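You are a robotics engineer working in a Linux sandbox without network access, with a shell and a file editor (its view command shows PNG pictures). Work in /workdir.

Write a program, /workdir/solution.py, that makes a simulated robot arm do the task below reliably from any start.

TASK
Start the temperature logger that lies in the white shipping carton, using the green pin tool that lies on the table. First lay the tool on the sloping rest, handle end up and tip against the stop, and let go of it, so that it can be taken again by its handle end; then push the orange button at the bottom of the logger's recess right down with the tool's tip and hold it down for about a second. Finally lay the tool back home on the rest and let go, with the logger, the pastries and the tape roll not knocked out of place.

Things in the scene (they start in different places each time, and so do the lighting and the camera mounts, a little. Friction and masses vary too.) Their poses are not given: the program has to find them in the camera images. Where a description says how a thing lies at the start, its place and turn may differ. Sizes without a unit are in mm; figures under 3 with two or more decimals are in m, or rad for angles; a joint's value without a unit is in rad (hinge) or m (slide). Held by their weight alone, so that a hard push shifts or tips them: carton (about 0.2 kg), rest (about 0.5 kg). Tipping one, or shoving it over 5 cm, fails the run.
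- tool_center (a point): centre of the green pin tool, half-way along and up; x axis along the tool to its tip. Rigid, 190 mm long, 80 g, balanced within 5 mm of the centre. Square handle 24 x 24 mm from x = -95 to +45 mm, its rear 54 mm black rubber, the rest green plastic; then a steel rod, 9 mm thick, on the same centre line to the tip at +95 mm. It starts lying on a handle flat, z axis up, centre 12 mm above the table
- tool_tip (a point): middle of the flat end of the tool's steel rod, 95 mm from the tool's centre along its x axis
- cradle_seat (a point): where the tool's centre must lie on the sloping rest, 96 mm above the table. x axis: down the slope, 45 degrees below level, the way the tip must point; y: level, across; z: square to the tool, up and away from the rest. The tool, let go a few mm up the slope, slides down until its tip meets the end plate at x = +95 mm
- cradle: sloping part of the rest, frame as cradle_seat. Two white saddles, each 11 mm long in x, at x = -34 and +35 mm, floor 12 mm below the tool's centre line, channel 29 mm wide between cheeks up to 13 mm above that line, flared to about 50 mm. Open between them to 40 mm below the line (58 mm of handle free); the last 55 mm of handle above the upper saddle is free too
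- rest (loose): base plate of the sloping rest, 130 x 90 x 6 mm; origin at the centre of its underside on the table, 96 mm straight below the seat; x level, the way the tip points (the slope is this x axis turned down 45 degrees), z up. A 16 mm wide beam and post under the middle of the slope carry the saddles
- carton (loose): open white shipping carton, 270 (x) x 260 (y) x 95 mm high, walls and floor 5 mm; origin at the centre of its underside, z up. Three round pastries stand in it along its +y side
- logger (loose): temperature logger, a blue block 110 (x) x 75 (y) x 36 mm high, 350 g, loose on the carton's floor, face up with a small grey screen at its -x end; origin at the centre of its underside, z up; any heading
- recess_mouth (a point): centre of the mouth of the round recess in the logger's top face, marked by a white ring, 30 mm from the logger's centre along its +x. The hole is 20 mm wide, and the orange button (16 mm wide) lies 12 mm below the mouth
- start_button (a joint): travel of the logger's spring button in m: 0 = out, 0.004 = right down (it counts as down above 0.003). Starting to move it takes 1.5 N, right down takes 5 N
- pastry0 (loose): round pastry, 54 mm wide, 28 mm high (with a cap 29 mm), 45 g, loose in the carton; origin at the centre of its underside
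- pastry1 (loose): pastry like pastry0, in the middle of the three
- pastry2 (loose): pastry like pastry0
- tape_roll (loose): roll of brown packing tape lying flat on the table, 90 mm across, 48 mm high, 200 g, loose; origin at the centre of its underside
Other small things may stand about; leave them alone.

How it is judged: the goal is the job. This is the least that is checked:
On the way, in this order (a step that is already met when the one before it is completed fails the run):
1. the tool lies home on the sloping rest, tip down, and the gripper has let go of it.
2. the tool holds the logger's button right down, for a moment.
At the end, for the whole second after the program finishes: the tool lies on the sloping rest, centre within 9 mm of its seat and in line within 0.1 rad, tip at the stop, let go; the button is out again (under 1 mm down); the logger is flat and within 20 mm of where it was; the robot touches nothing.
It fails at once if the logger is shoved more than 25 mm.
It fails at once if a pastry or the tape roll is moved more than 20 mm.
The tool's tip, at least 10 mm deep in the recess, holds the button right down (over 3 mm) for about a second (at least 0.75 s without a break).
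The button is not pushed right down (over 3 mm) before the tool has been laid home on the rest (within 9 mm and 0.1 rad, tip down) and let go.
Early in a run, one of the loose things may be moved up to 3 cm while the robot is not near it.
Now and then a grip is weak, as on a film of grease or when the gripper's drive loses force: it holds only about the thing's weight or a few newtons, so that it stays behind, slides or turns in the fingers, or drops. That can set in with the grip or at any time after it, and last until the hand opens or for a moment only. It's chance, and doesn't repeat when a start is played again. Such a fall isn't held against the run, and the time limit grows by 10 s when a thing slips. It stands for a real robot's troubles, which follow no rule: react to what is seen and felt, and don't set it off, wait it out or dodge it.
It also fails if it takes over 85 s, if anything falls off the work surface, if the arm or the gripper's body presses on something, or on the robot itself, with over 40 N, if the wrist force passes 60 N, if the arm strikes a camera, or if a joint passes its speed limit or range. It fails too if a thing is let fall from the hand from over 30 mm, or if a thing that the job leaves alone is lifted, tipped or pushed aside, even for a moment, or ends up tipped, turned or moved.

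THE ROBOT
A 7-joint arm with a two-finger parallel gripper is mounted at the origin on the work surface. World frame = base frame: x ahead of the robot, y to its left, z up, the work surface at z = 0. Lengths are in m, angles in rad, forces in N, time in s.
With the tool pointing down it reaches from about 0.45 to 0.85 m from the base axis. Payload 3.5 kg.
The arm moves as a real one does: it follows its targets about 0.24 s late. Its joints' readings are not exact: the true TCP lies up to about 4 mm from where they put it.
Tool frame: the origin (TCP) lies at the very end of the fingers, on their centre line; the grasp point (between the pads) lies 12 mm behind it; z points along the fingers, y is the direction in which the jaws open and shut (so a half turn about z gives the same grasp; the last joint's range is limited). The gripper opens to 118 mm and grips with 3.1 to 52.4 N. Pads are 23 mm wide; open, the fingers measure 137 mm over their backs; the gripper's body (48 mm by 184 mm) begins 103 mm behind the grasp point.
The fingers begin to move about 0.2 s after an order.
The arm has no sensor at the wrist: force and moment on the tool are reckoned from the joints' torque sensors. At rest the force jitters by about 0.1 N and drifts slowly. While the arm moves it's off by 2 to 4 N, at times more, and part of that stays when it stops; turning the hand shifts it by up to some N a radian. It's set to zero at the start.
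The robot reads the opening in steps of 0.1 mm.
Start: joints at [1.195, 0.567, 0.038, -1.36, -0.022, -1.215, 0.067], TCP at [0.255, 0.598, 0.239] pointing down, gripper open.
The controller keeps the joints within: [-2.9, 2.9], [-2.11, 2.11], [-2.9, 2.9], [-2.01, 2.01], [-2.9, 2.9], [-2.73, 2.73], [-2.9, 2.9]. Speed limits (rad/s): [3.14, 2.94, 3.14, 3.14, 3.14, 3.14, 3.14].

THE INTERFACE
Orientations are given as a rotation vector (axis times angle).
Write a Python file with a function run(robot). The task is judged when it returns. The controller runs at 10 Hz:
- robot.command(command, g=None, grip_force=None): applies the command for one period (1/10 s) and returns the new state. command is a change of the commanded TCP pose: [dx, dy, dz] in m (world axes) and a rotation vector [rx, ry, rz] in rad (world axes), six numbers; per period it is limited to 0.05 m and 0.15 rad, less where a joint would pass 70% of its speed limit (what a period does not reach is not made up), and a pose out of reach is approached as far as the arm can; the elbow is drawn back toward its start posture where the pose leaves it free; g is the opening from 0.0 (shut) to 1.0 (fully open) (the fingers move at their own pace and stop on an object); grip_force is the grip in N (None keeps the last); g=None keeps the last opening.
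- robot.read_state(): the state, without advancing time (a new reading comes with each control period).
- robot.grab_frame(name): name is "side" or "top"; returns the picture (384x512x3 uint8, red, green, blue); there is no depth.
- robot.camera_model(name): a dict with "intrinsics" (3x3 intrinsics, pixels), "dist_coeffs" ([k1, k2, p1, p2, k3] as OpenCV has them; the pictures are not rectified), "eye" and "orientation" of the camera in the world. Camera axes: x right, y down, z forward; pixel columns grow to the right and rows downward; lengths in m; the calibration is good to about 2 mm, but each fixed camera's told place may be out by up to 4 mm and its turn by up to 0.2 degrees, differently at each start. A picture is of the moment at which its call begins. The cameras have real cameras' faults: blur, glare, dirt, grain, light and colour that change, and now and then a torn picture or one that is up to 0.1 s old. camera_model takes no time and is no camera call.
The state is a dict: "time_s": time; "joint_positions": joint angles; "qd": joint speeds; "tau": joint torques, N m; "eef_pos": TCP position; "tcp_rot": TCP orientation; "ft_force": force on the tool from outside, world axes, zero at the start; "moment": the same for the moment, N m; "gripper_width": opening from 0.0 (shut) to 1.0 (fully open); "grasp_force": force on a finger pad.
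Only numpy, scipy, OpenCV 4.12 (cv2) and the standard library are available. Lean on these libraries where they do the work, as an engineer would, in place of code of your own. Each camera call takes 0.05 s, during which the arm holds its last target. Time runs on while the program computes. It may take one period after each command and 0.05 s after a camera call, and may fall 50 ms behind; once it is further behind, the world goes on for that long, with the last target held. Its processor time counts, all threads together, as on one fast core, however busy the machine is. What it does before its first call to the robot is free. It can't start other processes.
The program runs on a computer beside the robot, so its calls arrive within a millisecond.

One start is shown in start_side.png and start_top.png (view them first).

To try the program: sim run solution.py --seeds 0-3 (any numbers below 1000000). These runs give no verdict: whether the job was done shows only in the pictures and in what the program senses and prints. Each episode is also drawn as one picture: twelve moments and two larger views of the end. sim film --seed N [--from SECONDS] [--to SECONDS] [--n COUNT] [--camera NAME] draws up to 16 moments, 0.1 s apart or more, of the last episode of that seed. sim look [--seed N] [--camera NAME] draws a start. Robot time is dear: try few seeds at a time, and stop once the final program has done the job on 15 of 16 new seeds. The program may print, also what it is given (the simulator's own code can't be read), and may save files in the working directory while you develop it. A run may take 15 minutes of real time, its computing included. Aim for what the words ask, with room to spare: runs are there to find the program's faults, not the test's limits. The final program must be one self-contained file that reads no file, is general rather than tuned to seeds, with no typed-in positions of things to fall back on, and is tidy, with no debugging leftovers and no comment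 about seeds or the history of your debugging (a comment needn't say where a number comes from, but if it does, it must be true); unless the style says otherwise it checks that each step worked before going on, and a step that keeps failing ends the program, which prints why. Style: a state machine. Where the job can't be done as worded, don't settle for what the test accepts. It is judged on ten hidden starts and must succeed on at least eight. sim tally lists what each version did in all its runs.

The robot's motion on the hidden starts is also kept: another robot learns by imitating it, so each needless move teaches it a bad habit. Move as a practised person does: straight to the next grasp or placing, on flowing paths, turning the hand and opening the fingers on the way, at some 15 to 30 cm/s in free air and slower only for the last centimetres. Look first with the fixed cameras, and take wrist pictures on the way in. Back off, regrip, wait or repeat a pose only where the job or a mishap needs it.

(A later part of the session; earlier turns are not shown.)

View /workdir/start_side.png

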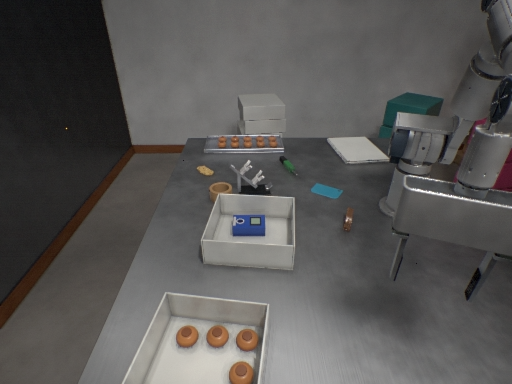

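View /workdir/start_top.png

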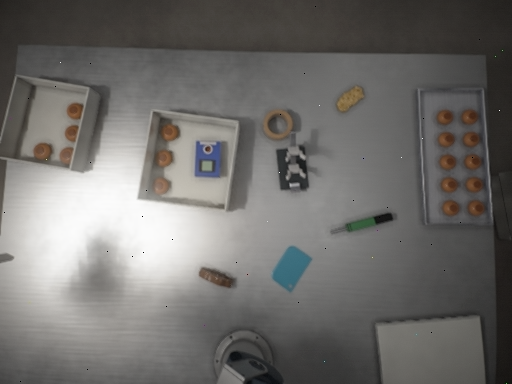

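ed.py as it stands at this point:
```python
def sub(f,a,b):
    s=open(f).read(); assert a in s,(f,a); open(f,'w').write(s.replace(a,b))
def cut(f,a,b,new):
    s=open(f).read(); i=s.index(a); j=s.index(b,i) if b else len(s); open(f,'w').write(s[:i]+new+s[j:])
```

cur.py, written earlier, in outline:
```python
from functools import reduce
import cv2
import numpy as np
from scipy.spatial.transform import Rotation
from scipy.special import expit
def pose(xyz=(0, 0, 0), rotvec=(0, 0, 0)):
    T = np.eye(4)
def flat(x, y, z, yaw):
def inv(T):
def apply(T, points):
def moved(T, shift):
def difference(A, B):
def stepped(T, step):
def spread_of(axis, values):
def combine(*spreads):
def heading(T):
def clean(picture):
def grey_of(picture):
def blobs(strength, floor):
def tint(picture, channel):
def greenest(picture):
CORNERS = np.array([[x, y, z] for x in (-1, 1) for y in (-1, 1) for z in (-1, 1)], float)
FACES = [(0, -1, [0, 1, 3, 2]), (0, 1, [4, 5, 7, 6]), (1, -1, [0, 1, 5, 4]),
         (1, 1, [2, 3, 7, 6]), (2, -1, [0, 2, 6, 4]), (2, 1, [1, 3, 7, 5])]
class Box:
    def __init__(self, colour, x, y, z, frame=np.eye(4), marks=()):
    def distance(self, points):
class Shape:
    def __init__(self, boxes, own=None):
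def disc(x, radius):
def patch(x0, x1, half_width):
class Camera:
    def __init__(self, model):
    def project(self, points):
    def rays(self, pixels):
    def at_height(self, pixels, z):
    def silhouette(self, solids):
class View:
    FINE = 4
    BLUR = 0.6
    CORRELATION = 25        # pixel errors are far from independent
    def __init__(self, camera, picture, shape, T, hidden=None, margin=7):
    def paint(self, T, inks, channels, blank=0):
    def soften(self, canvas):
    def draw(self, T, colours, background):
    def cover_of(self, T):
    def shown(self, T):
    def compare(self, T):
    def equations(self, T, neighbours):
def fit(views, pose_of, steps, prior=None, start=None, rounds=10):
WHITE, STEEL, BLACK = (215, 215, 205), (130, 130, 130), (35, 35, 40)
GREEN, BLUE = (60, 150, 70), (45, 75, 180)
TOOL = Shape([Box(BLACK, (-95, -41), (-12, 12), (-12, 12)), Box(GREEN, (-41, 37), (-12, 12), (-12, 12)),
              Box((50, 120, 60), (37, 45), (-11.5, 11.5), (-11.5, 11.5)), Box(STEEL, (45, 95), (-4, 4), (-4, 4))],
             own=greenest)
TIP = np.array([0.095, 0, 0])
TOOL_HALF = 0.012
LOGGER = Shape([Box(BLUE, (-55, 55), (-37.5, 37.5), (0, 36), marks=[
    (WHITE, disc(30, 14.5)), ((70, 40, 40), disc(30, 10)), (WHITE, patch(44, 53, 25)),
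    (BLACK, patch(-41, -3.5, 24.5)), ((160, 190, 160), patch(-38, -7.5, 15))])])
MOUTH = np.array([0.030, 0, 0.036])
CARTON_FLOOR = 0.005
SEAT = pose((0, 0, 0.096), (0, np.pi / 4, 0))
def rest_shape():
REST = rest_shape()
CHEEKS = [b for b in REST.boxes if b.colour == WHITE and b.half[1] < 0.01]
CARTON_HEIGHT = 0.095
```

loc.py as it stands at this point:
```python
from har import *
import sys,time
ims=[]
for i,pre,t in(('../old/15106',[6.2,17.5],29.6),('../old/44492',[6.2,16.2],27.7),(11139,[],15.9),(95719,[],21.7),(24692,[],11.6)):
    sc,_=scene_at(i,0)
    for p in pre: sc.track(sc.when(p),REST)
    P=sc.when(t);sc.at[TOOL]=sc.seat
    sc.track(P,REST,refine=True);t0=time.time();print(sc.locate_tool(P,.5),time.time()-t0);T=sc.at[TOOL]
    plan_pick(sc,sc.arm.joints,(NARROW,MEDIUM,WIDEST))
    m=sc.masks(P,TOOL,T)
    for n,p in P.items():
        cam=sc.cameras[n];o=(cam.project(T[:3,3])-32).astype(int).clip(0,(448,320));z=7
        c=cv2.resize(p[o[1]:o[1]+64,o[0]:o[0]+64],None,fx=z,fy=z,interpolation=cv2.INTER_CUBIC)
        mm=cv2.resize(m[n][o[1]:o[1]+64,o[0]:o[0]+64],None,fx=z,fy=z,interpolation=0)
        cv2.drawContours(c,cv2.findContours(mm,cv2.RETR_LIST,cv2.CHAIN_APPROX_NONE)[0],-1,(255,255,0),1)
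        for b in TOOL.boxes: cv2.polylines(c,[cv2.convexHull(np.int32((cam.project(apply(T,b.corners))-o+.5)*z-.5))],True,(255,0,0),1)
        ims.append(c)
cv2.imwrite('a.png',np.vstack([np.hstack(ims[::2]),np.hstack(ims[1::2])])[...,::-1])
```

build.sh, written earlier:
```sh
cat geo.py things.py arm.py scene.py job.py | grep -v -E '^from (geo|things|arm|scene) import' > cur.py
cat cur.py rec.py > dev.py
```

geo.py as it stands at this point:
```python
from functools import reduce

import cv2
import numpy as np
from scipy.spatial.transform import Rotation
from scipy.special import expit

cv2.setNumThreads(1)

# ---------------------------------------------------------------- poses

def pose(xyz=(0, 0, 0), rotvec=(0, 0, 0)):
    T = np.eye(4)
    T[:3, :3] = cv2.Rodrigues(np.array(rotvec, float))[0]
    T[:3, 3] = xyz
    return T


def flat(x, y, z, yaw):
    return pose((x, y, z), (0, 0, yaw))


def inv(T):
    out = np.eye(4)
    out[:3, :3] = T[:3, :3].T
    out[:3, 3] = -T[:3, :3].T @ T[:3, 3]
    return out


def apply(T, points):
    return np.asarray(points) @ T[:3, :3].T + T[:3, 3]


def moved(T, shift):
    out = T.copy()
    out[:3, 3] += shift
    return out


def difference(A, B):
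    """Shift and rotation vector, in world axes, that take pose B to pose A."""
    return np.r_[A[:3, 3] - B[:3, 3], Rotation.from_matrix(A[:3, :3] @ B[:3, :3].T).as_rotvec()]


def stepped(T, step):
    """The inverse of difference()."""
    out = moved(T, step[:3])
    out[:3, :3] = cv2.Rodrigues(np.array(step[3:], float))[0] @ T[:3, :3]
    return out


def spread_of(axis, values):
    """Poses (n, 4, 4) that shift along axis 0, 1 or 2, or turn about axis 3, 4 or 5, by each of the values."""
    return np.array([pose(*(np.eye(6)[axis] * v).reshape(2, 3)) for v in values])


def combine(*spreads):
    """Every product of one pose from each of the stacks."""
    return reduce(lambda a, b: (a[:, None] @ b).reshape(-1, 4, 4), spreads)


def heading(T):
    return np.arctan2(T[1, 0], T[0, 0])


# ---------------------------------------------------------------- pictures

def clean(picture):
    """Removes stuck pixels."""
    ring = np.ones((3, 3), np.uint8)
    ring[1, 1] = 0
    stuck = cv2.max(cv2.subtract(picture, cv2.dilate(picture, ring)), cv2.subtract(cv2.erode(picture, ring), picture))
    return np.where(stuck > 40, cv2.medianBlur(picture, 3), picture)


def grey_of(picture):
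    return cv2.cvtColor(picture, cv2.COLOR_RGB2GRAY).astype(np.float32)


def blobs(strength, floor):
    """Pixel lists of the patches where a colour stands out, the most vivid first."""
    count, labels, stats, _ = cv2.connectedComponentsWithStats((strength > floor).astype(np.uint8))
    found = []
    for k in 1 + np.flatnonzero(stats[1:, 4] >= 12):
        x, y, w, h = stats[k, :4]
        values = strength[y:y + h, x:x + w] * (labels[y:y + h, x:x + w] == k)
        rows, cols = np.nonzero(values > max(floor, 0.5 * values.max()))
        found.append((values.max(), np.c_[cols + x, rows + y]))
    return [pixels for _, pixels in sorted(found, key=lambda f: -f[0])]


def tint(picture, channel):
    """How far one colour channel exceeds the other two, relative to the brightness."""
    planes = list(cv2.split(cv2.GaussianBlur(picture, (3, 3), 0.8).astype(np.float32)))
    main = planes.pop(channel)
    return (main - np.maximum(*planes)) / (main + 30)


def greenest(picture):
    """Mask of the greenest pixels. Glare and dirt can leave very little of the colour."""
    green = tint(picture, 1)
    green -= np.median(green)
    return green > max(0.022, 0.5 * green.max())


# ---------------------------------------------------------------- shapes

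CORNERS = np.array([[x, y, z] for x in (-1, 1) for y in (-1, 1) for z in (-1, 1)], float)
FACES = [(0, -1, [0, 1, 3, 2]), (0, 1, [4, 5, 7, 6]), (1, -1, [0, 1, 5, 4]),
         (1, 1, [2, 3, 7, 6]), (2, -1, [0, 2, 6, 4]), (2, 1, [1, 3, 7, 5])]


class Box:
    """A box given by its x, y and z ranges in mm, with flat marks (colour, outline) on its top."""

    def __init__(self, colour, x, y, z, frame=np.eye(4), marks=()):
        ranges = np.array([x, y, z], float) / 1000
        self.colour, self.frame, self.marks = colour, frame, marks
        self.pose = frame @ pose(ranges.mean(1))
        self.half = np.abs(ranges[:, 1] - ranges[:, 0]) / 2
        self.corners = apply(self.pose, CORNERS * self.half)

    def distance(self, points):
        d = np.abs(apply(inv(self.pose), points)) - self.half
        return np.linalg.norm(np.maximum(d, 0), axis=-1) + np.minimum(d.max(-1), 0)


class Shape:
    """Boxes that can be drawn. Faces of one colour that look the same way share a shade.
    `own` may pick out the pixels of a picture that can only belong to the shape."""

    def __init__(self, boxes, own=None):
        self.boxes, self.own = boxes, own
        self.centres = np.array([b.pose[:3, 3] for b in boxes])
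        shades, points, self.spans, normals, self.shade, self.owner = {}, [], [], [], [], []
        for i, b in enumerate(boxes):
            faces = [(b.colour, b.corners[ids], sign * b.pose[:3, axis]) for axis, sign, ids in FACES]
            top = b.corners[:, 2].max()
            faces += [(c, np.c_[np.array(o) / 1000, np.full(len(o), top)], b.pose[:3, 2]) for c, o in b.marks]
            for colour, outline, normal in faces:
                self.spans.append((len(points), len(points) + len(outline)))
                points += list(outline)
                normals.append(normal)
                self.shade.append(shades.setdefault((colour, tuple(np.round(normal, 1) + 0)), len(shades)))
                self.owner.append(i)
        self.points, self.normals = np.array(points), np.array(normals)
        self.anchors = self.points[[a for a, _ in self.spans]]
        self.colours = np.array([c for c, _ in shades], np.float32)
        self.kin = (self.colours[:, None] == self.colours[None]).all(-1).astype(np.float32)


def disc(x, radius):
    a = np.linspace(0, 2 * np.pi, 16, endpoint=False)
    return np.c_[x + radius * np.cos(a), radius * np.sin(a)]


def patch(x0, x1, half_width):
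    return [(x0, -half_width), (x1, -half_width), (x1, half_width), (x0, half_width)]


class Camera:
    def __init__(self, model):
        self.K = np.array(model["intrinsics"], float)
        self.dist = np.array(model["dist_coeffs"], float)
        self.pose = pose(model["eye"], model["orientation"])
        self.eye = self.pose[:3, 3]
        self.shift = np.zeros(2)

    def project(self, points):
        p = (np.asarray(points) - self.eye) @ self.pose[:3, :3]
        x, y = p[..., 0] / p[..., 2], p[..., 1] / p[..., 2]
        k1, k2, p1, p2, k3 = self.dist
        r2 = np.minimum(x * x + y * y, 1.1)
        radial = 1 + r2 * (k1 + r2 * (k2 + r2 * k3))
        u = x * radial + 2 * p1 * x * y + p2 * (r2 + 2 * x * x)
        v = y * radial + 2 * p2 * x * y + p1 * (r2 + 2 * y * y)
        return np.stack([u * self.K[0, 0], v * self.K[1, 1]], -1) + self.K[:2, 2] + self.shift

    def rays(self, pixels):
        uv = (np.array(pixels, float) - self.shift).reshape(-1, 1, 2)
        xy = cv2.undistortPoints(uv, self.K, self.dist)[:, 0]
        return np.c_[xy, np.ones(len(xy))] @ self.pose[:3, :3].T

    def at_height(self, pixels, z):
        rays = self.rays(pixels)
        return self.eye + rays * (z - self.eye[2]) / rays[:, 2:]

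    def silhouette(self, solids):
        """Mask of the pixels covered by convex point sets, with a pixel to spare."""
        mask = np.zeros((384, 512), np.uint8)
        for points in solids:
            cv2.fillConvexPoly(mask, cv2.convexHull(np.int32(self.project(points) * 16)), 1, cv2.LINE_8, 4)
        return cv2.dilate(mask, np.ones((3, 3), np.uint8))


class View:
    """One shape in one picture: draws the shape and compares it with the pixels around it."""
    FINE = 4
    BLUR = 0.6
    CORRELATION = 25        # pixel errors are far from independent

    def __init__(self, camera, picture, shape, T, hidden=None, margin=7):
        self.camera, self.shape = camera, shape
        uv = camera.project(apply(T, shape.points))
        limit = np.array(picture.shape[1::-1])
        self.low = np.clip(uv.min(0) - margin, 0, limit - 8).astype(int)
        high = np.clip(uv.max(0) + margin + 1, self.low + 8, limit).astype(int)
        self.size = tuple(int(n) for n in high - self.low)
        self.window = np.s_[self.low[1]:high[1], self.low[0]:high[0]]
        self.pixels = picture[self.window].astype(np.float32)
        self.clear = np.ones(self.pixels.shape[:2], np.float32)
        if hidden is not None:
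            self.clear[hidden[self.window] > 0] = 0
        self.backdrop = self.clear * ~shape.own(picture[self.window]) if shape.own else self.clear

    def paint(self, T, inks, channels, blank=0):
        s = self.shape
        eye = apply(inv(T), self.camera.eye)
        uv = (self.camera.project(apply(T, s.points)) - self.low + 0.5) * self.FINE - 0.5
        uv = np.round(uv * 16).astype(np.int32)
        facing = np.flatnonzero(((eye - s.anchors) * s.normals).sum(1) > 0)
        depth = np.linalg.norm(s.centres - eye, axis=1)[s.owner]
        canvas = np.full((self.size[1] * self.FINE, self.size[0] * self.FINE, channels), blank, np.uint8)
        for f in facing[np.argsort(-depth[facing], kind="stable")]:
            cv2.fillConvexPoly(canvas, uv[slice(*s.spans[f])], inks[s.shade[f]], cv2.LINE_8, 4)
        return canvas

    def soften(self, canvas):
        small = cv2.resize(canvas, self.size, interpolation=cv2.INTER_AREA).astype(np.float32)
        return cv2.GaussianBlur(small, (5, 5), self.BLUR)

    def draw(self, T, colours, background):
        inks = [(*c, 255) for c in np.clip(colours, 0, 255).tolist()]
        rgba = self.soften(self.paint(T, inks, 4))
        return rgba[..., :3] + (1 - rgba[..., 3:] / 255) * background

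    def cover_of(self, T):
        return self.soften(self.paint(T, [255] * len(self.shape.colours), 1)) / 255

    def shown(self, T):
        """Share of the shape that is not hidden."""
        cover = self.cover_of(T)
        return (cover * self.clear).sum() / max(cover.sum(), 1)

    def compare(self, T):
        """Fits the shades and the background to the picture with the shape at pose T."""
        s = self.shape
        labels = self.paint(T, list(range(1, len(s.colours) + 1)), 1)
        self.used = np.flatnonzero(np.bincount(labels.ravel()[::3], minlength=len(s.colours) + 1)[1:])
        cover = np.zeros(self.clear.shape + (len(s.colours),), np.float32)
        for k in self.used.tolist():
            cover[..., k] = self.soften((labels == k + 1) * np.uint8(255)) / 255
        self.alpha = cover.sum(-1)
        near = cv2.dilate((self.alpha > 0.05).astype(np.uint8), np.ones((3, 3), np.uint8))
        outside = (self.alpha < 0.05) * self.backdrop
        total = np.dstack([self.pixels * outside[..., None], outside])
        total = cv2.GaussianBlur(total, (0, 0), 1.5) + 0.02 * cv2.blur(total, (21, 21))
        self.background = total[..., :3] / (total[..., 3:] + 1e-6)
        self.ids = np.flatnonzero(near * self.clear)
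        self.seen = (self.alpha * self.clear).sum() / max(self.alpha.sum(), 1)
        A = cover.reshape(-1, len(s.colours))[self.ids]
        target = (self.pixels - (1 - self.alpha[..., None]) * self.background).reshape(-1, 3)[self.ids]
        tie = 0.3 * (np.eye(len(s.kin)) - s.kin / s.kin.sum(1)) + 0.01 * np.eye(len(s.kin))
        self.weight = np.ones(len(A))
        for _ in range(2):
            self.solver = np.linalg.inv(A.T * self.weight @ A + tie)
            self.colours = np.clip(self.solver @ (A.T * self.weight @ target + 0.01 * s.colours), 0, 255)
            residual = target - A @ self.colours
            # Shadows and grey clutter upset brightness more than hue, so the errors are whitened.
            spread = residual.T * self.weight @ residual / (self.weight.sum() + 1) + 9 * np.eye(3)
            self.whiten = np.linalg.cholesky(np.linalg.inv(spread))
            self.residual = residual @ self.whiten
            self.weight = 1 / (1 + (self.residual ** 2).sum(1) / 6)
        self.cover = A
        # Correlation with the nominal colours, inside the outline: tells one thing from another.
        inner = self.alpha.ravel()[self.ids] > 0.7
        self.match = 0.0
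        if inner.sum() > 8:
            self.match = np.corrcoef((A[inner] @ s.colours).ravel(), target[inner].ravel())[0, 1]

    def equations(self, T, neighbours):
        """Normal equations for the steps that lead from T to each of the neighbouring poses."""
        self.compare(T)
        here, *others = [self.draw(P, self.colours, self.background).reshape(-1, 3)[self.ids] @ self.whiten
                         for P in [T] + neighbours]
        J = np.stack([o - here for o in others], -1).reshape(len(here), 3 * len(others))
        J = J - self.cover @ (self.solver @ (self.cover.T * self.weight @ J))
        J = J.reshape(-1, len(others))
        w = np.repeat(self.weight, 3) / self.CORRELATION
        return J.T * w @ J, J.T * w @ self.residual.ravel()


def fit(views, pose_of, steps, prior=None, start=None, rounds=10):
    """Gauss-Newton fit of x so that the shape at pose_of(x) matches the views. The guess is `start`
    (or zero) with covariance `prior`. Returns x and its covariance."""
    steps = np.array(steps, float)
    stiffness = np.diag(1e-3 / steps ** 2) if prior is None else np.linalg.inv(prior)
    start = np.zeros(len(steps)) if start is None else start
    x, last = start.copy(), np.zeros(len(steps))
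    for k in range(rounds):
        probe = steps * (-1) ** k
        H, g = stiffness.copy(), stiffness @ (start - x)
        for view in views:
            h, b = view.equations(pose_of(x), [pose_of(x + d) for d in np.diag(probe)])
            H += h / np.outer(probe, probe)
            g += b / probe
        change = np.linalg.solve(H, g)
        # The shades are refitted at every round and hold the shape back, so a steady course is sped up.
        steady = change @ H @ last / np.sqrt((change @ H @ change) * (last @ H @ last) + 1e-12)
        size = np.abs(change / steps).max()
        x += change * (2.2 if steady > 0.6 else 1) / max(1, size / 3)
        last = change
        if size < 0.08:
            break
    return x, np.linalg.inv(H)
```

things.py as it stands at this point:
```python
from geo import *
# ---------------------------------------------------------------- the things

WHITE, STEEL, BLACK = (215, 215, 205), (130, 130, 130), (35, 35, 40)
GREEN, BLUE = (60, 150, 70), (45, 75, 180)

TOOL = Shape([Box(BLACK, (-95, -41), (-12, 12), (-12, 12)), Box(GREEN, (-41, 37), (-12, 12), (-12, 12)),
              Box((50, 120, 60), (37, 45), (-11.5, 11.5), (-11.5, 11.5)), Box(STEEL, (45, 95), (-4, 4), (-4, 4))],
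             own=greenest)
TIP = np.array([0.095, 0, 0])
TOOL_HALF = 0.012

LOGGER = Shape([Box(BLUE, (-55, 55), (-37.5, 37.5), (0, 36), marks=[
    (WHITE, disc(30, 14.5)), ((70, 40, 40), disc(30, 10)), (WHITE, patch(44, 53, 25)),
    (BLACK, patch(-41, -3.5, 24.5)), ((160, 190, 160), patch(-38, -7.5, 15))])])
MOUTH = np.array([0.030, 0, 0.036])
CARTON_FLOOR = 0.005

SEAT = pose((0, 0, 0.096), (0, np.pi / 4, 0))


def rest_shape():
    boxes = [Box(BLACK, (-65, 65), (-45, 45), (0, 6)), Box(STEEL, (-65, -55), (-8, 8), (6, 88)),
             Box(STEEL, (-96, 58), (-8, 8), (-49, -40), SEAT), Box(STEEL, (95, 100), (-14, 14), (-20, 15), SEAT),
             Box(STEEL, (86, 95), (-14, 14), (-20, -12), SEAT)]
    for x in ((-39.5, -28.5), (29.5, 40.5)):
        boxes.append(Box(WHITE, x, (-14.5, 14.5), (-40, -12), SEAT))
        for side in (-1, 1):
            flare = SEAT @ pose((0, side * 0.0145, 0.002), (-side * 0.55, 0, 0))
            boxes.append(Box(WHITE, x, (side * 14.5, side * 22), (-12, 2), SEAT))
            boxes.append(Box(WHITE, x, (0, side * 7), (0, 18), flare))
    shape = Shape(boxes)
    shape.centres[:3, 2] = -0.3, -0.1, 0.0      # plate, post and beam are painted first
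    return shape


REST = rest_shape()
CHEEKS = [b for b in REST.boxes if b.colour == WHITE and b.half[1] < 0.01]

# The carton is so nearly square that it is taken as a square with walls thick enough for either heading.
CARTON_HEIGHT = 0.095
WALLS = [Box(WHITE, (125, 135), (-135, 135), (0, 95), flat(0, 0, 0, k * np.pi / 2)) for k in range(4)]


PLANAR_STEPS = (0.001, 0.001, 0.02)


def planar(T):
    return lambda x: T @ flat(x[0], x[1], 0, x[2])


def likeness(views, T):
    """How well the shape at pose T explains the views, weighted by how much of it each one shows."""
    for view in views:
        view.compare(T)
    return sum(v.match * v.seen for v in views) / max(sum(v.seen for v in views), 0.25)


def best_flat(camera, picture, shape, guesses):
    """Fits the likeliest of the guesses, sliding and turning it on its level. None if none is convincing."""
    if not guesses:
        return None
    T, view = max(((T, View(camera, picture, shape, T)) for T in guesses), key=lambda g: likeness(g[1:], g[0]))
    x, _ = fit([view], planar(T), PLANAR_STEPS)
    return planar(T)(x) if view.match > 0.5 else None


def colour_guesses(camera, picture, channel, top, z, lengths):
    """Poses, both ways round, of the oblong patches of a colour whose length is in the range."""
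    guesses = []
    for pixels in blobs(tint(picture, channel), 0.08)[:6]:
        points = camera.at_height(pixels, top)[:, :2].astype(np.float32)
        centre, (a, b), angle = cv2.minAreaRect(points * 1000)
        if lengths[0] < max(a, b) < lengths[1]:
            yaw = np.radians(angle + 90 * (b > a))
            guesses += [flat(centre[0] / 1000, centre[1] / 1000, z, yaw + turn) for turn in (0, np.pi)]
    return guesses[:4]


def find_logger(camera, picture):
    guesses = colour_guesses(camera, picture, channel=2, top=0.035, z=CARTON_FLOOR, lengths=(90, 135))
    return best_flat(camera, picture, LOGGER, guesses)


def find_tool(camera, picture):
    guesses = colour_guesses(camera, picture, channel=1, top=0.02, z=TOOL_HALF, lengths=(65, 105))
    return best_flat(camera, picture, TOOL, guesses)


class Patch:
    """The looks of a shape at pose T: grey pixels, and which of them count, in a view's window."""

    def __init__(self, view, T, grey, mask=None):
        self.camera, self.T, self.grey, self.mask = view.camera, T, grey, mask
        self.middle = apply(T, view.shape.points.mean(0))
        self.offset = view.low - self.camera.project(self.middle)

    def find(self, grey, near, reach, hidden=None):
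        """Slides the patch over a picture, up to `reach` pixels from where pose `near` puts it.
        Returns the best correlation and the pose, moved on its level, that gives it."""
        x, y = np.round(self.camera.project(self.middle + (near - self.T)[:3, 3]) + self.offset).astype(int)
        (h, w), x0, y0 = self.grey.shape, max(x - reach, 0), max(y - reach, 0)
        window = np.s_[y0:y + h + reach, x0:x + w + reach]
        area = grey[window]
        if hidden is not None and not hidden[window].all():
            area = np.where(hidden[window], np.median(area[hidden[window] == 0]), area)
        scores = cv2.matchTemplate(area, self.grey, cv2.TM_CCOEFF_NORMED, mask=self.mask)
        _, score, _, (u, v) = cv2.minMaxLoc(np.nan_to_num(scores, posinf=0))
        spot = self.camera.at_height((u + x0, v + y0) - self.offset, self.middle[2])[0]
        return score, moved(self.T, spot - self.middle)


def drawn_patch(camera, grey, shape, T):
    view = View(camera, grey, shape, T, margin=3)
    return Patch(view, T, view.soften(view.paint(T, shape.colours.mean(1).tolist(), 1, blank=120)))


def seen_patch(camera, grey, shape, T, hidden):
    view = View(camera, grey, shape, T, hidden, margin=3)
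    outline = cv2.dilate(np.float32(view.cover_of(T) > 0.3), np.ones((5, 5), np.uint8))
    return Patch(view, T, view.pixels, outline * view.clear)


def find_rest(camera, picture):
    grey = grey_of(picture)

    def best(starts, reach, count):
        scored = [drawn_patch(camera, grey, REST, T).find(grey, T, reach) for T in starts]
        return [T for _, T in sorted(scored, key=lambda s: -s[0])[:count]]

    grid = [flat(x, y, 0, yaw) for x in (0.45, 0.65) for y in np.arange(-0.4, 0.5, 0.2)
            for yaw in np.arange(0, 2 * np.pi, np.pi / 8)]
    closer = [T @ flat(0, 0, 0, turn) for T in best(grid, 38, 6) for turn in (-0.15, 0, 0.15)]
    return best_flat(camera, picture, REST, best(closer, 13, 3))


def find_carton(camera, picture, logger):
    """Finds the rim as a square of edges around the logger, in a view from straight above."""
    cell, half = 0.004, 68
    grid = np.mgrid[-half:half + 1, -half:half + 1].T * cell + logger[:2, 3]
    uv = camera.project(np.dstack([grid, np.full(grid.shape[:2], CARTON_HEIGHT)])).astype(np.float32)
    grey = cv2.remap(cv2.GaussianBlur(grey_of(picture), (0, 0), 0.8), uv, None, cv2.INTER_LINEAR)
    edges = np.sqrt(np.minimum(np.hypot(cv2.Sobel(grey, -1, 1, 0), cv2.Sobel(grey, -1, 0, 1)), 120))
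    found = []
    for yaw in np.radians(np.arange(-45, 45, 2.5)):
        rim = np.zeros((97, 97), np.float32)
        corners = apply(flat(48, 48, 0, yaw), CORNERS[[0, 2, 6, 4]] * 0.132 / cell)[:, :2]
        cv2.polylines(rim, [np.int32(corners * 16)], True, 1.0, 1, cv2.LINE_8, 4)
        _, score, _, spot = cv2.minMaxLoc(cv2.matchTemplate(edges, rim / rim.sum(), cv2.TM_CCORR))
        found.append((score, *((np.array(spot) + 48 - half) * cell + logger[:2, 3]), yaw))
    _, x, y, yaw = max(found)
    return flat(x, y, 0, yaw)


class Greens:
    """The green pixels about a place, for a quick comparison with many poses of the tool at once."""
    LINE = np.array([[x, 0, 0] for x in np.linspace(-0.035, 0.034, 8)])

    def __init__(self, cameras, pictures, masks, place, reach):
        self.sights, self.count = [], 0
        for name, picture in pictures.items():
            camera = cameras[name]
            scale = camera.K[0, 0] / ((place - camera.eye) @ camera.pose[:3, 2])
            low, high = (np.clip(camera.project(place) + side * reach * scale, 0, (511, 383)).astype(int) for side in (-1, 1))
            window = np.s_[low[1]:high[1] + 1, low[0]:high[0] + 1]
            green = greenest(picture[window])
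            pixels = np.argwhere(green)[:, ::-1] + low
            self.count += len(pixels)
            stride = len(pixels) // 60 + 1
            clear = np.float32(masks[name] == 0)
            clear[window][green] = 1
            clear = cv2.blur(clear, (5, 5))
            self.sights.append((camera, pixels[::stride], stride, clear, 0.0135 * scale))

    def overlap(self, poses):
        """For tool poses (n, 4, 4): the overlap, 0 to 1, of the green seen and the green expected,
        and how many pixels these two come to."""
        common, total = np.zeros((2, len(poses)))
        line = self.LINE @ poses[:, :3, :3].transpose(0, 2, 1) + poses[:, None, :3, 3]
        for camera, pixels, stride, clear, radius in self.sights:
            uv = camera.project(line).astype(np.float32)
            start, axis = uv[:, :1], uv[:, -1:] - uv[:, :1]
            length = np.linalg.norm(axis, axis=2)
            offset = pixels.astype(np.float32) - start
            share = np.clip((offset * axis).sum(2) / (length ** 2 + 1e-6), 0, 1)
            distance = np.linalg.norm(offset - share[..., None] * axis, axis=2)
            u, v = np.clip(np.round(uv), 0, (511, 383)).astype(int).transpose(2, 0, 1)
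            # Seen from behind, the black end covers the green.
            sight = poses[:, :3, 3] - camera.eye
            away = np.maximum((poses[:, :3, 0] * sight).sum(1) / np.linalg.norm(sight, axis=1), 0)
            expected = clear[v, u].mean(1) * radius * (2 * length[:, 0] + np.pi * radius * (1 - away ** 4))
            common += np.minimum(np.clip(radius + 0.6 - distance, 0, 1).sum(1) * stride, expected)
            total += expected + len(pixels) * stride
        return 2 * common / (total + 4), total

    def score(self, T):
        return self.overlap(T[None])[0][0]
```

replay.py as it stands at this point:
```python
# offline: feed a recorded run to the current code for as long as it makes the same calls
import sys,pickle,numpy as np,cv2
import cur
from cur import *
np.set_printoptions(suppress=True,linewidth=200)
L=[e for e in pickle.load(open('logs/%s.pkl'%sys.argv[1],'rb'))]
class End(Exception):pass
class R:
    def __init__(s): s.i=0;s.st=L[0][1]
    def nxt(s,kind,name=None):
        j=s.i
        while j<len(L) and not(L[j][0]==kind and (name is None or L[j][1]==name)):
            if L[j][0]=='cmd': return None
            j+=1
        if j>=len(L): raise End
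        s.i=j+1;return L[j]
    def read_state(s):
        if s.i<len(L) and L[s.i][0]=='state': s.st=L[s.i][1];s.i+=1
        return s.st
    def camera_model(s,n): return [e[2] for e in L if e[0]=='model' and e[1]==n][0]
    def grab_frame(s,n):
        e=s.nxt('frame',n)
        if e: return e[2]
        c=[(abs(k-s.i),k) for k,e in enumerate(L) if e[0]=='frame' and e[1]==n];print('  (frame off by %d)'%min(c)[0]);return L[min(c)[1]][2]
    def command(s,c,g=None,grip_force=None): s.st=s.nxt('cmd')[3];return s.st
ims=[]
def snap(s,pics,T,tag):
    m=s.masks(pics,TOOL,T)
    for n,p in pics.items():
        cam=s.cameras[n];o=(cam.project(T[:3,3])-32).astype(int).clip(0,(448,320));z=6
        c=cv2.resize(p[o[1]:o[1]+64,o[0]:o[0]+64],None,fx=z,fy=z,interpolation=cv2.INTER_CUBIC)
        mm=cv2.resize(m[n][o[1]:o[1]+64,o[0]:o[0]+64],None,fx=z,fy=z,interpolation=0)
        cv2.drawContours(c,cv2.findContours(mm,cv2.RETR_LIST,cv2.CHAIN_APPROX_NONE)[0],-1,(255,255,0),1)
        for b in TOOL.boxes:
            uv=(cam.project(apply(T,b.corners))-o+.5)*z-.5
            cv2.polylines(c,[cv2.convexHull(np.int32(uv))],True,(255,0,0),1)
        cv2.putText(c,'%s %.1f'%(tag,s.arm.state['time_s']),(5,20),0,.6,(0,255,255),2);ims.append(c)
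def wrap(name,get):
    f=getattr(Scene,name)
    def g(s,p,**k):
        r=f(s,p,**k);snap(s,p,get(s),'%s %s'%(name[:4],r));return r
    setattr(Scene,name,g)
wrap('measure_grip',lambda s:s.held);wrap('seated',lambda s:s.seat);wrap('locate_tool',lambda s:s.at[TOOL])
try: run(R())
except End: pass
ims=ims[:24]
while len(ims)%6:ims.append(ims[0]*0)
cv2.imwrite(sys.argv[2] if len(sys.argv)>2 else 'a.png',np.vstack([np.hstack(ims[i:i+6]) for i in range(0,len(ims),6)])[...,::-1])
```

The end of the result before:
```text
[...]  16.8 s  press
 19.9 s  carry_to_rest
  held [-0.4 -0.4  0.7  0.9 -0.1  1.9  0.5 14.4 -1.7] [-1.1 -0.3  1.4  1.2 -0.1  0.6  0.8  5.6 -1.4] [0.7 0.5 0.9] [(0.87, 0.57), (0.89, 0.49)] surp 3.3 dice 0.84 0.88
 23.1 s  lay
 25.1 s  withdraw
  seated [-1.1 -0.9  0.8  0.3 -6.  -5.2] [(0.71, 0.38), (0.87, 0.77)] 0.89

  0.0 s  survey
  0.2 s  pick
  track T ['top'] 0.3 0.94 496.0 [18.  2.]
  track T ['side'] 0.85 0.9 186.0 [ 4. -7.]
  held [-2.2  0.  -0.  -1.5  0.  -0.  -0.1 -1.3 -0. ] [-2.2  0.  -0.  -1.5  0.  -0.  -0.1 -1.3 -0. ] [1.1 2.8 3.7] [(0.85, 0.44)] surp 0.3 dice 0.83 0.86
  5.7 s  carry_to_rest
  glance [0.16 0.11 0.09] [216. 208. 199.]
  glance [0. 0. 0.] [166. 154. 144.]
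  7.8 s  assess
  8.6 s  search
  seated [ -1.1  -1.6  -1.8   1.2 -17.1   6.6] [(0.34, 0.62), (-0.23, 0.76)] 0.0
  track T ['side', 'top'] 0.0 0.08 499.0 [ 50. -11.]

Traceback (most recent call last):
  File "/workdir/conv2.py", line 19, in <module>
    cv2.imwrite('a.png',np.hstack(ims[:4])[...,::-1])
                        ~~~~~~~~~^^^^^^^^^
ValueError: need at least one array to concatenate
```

```bash
cd /workdir && export OPENBLAS_NUM_THREADS=1 && python - <<'E'
from ed import *
cut('geo.py','def greenest','# -----','''def greenest(picture, clear):
    """Mask of the greenest pixels. Glare and dirt can leave little of the colour, so a faint green counts too,
    but only where the view is clear."""
    green = tint(picture, 1)
    green[(green < 0.12) & (clear == 0)] = -1
    usual = np.median(green[green > -1]) if green.max() > -1 else 0
    return green > max(0.02, usual + 0.022, (usual + green.max()) / 2)


''')
sub('geo.py','shape.own(picture[self.window])','shape.own(picture[self.window], self.clear)')
sub('things.py','''            green = greenest(picture[window])
''','''            clear = np.float32(masks[name] == 0)
            green = greenest(picture[window], clear[window])
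''')
sub('things.py','''// 60 + 1
            clear = np.float32(masks[name] == 0)
''','''// 60 + 1
''')
E
sh build.sh; cat > cmp.py <<'E'
import sys,copy,importlib
import cur as new
sys.modules['cur']=importlib.import_module('cur_prev')
exec(open('replay.py').read().split('ims=[]')[0])
import builtins;P=builtins.print;cur.print=lambda *a,**k:P('old',*a) if a[0] in('  held','  seated') else None
def conv(s):
    n=new.Scene.__new__(new.Scene);n.__dict__=dict(s.__dict__);n.at={b:s.at[a] for a,b in((TOOL,new.TOOL),(REST,new.REST),(LOGGER,new.LOGGER))};return n
def wrap(name):
    f=getattr(Scene,name)
    def g(s,p,**k):
        P('%.1f'%s.arm.state['time_s']);P('new',end=' ');getattr(conv(s),name)(p,**k);return f(s,p,**k)
    setattr(Scene,name,g)
wrap('measure_grip');wrap('seated')
try: run(R())
except End: pass
E
for i in 19204 47886 67933; do python cmp.py $i | cut -c1-200| head -36; done; python loc.py | grep located
```

View /workdir/a.png

```text
6.0
new   held [-1.4  1.7 -0.4 -0.5 -0.2  0.4 -0.6 -1.8  1. ] [-1.4  1.7 -0.4 -0.5 -0.2  0.4 -0.6 -1.8  1. ] [1.  0.5 3.6] [(0.6, 0.35), (0.79, 0.8)] surp 0.7 dice 0.94 0.93
old   held [-1.   1.6 -0.1 -0.4 -0.2 -0.  -0.2 -0.4  1.7] [-1.   1.6 -0.1 -0.4 -0.2 -0.  -0.2 -0.4  1.7] [0.9 0.5 3.6] [(0.59, 0.35), (0.8, 0.8)] surp 0.7 dice 0.94 0.93
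8.3
new   held [  -0.6   -0.2    1.2  -44.7    0.3  -61.2    1.  1096.8   -1.3] [ 17.6   1.7  31.7 -15.2   1.  -64.1  17.1 321.5  13.9] [0.7 1.3 1.4] [(0.6, 0.74)] surp 4351.0 dice 0.0 0.83
  the tool has shifted in the fingers
old   held [  -0.7   -0.3    0.7  -45.1    0.3  -60.9    0.8 1097.6   -1.3] [ 14.1   6.   28.3 -23.8   1.  -60.6  25.  367.7  18. ] [0.7 1.3 1.5] [(0.61, 0.73)] surp 5029.9 dice 0.0 0.81
10.8
new   held [ -0.    0.4   0.7  -3.5  -0.  -18.7   0.4 205.9  -1. ] [  5.1  -0.2  -2.6  -0.6  -0.  -11.2  -2.8 160.6  -4.1] [0.6 0.8 1.1] [(0.73, 0.73), (0.68, 0.38)] surp 356.0 dice 0.49 0.85
  the tool has shifted in the fingers
old   held [ -0.2   1.   -0.   -4.6  -0.  -18.    0.4 205.4  -0.6] [  4.3   1.8  -3.1  -3.   -0.1  -9.7  -4.9 160.2  -2.5] [0.6 0.8 1.1] [(0.73, 0.73), (0.67, 0.38)] surp 346.3 dice 0.48 0.8
17.2
new   seated [-0.3 -0.1 -0.  -0.  -6.  -0.6] [(0.06, 0.48)] 0.0
old   seated [ 0.3 -0.3  0.1  0.2 -4.2  0. ] [(0.13, 0.48)] 0.0
21.5
new   held [-0.4  0.2 -0.2 -1.5 -0.2 -0.  -0.7  0.8 -0.2] [-0.4  0.2 -0.2 -1.5 -0.2 -0.  -0.7  0.8 -0.2] [0.9 0.5 1.5] [(0.48, 0.35), (0.76, 0.8)] surp 0.7 dice 0.93 0.93
old   held [ 0.   0.3 -0.  -1.4 -0.2  0.  -0.7  0.  -0.2] [ 0.   0.3 -0.  -1.4 -0.2  0.  -0.7  0.  -0.2] [0.9 0.4 1.5] [(0.49, 0.35), (0.77, 0.8)] surp 0.6 dice 0.94 0.92
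24.5
new   held [  0.3  -2.4  -2.6  -2.2   0.2   2.2   1.1 -10.5  -0.2] [ 0.3 -3.  -1.8 -1.2  0.   1.5  0.8 -5.8 -0.6] [0.7 0.7 1.1] [(0.73, 0.73), (0.84, 0.38)] surp 6.7 dice 0.87 0.92
old   held [ 0.6 -2.7 -1.3 -1.   0.   1.5  0.7 -8.6 -0.6] [ 0.5 -2.9 -0.8 -0.5  0.   1.   0.9 -3.6 -0.8] [0.7 0.7 1.1] [(0.75, 0.73), (0.84, 0.38)] surp 4.0 dice 0.87 0.86
26.6
new   seated [ 2.3  0.6  1.4 -1.  14.   3.5] [(0.77, 0.25)] 0.87
old   seated [ 2.3  0.6  1.4 -1.  14.   3.5] [(0.77, 0.25)] 0.84
31.7
new   held [ 1.2 -0.6 -0.4 -0.  -0.1 -2.7  0.2 57.2 -0.4] [ 1.4 -1.  -0.4 -0.4 -0.1 -0.8 -0.4 34.8 -1.3] [0.4 0.9 1.4] [(0.67, 0.76), (0.84, 0.52)] surp 22.6 dice 0.83 0.85
old   held [ 1.3 -0.5  0.1  0.3 -0.  -1.9  0.2 47.3 -0.3] [ 1.5 -1.   0.2  0.1 -0.1 -0.3 -0.5 30.8 -1. ] [0.4 0.9 1.6] [(0.68, 0.76), (0.84, 0.5)] surp 15.6 dice 0.73 0.74
34.1
new   held [-0.3 -0.1 -0.   0.3 -0.  -3.2  0.1 34.   0.3] [-0.2  0.1  0.1  0.1 -0.1 -1.6  0.3 12.  -0.4] [0.3 0.9 1.2] [(0.68, 0.77), (0.76, 0.45)] surp 13.1 dice 0.76 0.78
old   held [-0.3 -0.1 -0.1  0.2 -0.  -3.1  0.2 32.6  0.2] [-0.2 -0.  -0.  -0.  -0.1 -1.5  0.4 12.6 -0.6] [0.3 0.9 1.2] [(0.68, 0.77), (0.76, 0.45)] surp 13.1 dice 0.76 0.75
34.4
new   held [-0.2  0.  -0.3 -0.8 -0.  -1.3  0.2 15.6  0.5] [-0.1 -0.  -0.2 -0.5 -0.  -0.7  0.   6.3  0.2] [0.3 0.8 1. ] [(0.72, 0.76), (0.75, 0.45)] surp 2.9 dice 0.74 0.74
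old   held [-0.2 -0.  -0.3 -0.8 -0.  -1.2  0.1 14.8  0.5] [-0.1 -0.1 -0.3 -0.6 -0.  -0.6  0.   6.   0.2] [0.3 0.8 1. ] [(0.72, 0.76), (0.75, 0.45)] surp 2.6 dice 0.75 0.73
41.0
new   held [ 0.7 -0.5 -1.4 -0.4 -0.  -1.2 -0.1 28.5  1.6] [ 1.2 -0.7 -1.7 -0.4  0.  -0.4  0.3 13.4  2.2] [0.7 0.5 0.8] [(0.9, 0.64), (0.81, 0.45)] surp 5.1 dice 0.9 0.92
old   held [ 0.9 -0.1 -0.2  0.5  0.  -1.9  0.5 30.4  1.2] [ 1.4 -0.5 -1.2 -0.   0.1 -0.5  0.9 12.8  2. ] [0.7 0.5 0.9] [(0.91, 0.65), (0.81, 0.45)] surp 5.3 dice 0.85 0.87
43.9
6.5
new   held [ 0.2  1.6 -1.8 -0.4 -0.  -0.2  0.3  3.7 -0.7] [ 0.2  1.6 -1.8 -0.4 -0.  -0.2  0.3  3.7 -0.7] [1.9 2.3 3.7] [(0.83, 0.62)] surp 1.0 dice 0.55 0.56
old   held [ 0.6  1.4 -1.9  0.  -0.  -0.2  0.2  3.8 -0.6] [ 0.6  1.4 -1.9  0.  -0.  -0.2  0.2  3.8 -0.6] [1.6 2.3 3.7] [(0.83, 0.62)] surp 1.0 dice 0.84 0.85
9.6
new   held [-0.5 -1.  -0.7 -1.9 -0.   3.   0.  -4.4  1.1] [-0.5 -1.1 -0.6 -1.5 -0.   2.4  0.2  1.2  0.3] [1.  0.7 1.5] [(0.82, 0.74), (0.74, 0.47)] surp 2.3 dice 0.87 0.94
old   held [-0.  -0.6 -1.8 -2.  -0.   4.   0.1 -6.6  0.8] [-0.2 -0.7 -1.5 -1.6 -0.   3.2  0.  -0.1  0.6] [0.9 0.7 1.5] [(0.86, 0.74), (0.76, 0.47)] surp 3.0 dice 0.86 0.89
11.9
new   seated [ 2.   0.3  1.6 -0.2 18.3 -1. ] [(0.86, 0.41)] 0.9
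old   seated [ 2.   0.3  1.6 -0.2 18.3 -1. ] [(0.86, 0.41)] 0.89
17.2
new   held [ 3.3  0.3 -0.1 -2.  -0.1 -0.4  0.5 11.9  1.3] [ 3.3  0.2  0.2 -1.8 -0.1  0.   0.4  5.6  1.1] [0.5 1.1 1.3] [(0.85, 0.66), (0.63, 0.5)] surp 3.3 dice 0.58 0.57
old   held [ 3.2  0.1 -0.3 -2.3 -0.1 -0.4  0.3 13.   1.3] [ 3.3  0.  -0.1 -2.2 -0.1  0.1  0.2  6.1  0.9] [0.5 1.2 1.2] [(0.85, 0.66), (0.61, 0.5)] surp 3.4 dice 0.66 0.61
24.0
new   held [ -0.3  -1.6   0.6  -2.3  -0.    0.8  -0.1 -18.2  -0. ] [-0.  -1.5  1.2 -1.4 -0.1  0.3 -0.2 -5.4 -0.2] [0.8 0.6 1.2] [(0.9, 0.68), (0.87, 0.43)] surp 3.6 dice 0.89 0.9
old   held [ -0.7  -1.7   0.5  -2.9  -0.1   0.9  -0.6 -22.4  -0.2] [-0.4 -1.6  1.  -1.8 -0.1  0.5 -0.6 -7.1 -0.5] [0.8 0.6 1.2] [(0.88, 0.68), (0.87, 0.43)] surp 5.3 dice 0.88 0.88
26.9
new   seated [-3.  -1.5  1.7 -2.  14.1  1.2] [(0.85, 0.51), (0.91, 0.59)] 0.89
old   seated [-3.  -1.5  1.7 -2.  14.1  1.2] [(0.85, 0.51), (0.91, 0.59)] 0.87
6.3
new   held [-0.8  1.  -1.6 -2.6 -0.   0.5  0.   2.9 -0.6] [-0.8  1.  -1.6 -2.6 -0.   0.5  0.   2.9 -0.6] [2.  2.4 3.4] [(0.03, 0.67)] surp 0.6 dice 0.56 0.51
old   held [-0.3  0.7 -0.5 -1.9 -0.  -0.4 -0.1  3.7 -0.7] [-0.3  0.7 -0.5 -1.9 -0.  -0.4 -0.1  3.7 -0.7] [2.  2.2 3.7] [(0.04, 0.67)] surp 0.5 dice 0.51 0.47
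9.4
new   held [ -0.5   1.4   0.4  -2.4  -0.    3.2   1.1 -21.1   1.4] [ -0.9   1.5   0.3  -3.   -0.    2.8   1.2 -10.7   1.2] [0.8 0.6 1.4] [(0.12, 0.71), (0.69, 0.51)] surp 5.1 dice 0.86 0.88
old   held [ -0.2   1.    1.4  -1.5   0.    2.6   0.7 -24.6   1.3] [ -0.7   1.1   1.6  -2.   -0.    2.1   0.8 -13.1   1.6] [0.9 0.6 1.3] [(0.2, 0.71), (0.69, 0.51)] surp 6.2 dice 0.65 0.69
11.7
new   seated [ 1.3  0.8  2.2 -1.8  4.2  0.7] [(0.22, 0.41)] 0.81
old   seated [ 1.3  0.8  2.2 -1.8  4.2  0.7] [(0.22, 0.41)] 0.64
11.8
new   seated [ 0.7  0.3  2.2 -1.2  6.2  5.5] [(0.2, 0.41)] 0.78
old   seated [ 0.7  0.3  2.2 -1.2  6.2  5.5] [(0.2, 0.41)] 0.62
11.9
new   seated [ 1.1  0.8  2.2 -0.5  4.8  4.9] [(0.2, 0.41)] 0.8
old   seated [ 1.1  0.8  2.2 -0.5  4.8  4.9] [(0.2, 0.41)] 0.63
12.1
new   seated [ 0.8  0.1  2.5 -1.8  2.3  1.2] [(0.28, 0.41)] 0.81
old   seated [ 0.8  0.1  2.5 -1.8  2.3  1.2] [(0.28, 0.41)] 0.64
17.3
new   held [ -0.2  -1.1   0.1  -3.3  -0.1   0.9  -0.6 -19.7   0.5] [ -0.5  -1.1   0.6  -3.1  -0.1   0.4  -0.5 -10.2   0.4] [0.7 0.3 1.1] [(0.41, 0.65), (0.79, 0.69)] surp 4.2 dice 0.83 0.83
old   held [  0.6  -1.1  -0.2  -2.9  -0.    1.9  -0.5 -16.9   0.7] [ 0.2 -1.1  0.  -2.7 -0.   1.5 -0.5 -9.5  0.6] [0.6 0.3 1.2] [(0.42, 0.66), (0.78, 0.69)] surp 5.5 dice 0.55 0.55
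18.6
new   held [-0.  -0.2 -0.2  0.4 -0.1  0.2 -0.3  6.3  0.8] [-0.  -0.2 -0.3  0.2 -0.1  0.2 -0.3  3.3  1. ] [0.5 0.3 1. ] [(0.45, 0.66), (0.58, 0.62)] surp 0.7 dice 0.84 0.85
old   held [ 0.  -0.1  0.2  1.  -0.1 -0.  -0.3  6.3  0.6] [-0.  -0.1  0.1  0.5 -0.1  0.  -0.4  3.4  0.9] [0.5 0.3 0.9] [(0.45, 0.66), (0.58, 0.62)] surp 0.9 dice 0.51 0.51
20.0
new   held [  0.1  -0.4  -0.    2.7   0.1   0.1   0.5 -12.   -0.9] [-0.1 -0.2 -0.5  0.9  0.   0.2 -0.3 -4.   0.8] [0.6 0.5 0.9] [(0.42, 0.65), (0.42, 0.16)] surp 4.0 dice 0.77 0.79
old   held [  0.1   0.2   0.1   2.4   0.    0.5  -0.7 -19.7   0.1] [-0.3  0.2 -0.3  0.6  0.   0.3 -0.7 -6.7  1.2] [0.6 0.6 0.9] [(0.42, 0.66)] surp 4.7 dice 0.11 0.14
20.1
new   held [  0.2  -0.    0.1   2.4   0.    0.8  -0.7 -20.8   0. ] [-0.2  0.1 -0.2  0.9  0.   0.4 -0.8 -8.   1.2] [0.6 0.6 0.9] [(0.42, 0.65)] surp 6.5 dice 0.74 0.75
old   held [ -0.1  -0.4  -0.1   2.3   0.1  -0.    0.1 -22.1  -1.3] [-0.3 -0.2 -0.5  0.7  0.   0.2 -1.  -7.   1.1] [0.6 0.5 0.9] [(0.43, 0.65), (0.43, 0.15)] surp 5.1 dice 0.08 0.12
20.3
new   held [ -0.1  -0.3   0.1   2.1   0.1   0.   -0.1 -17.4  -0.9] [-0.4 -0.1 -0.1  0.8  0.   0.1 -1.1 -5.7  1.4] [0.5 0.5 0.9] [(0.41, 0.65), (0.42, 0.15)] surp 3.8 dice 0.73 0.75
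old   held [  0.1   0.1   0.1   1.5  -0.    0.8  -0.8 -22.2   0.1] [-0.4  0.1 -0.2  0.3  0.   0.3 -0.8 -8.   1.4] [0.5 0.7 0.9] [(0.4, 0.65)] surp 4.6 dice 0.1 0.13
20.9
new   seated [ 0.3 -1.2  0.   0.6 18.1  2.3] [(-0.54, 0.46), (-0.25, 0.9)] 0.0
old   seated [ 0.  -1.2  0.1  0.  17.8  0.4] [(-0.56, 0.46), (-0.24, 0.89)] 0.0
  located [406. -68.  69.] [-175.   40.] [1.84, 1.32]
  located [534. -97.  70.] [-178.   41.] [1.76, 1.31]
  located [ 602. -181.   56.] [173. -32.] [1.33, 1.26]
  located [568. 316.  45.] [-51.  -2.] [1.7, 1.71]
  located [ 588. -219.   12.] [122.  -1.] [1.74, 1.73]
```

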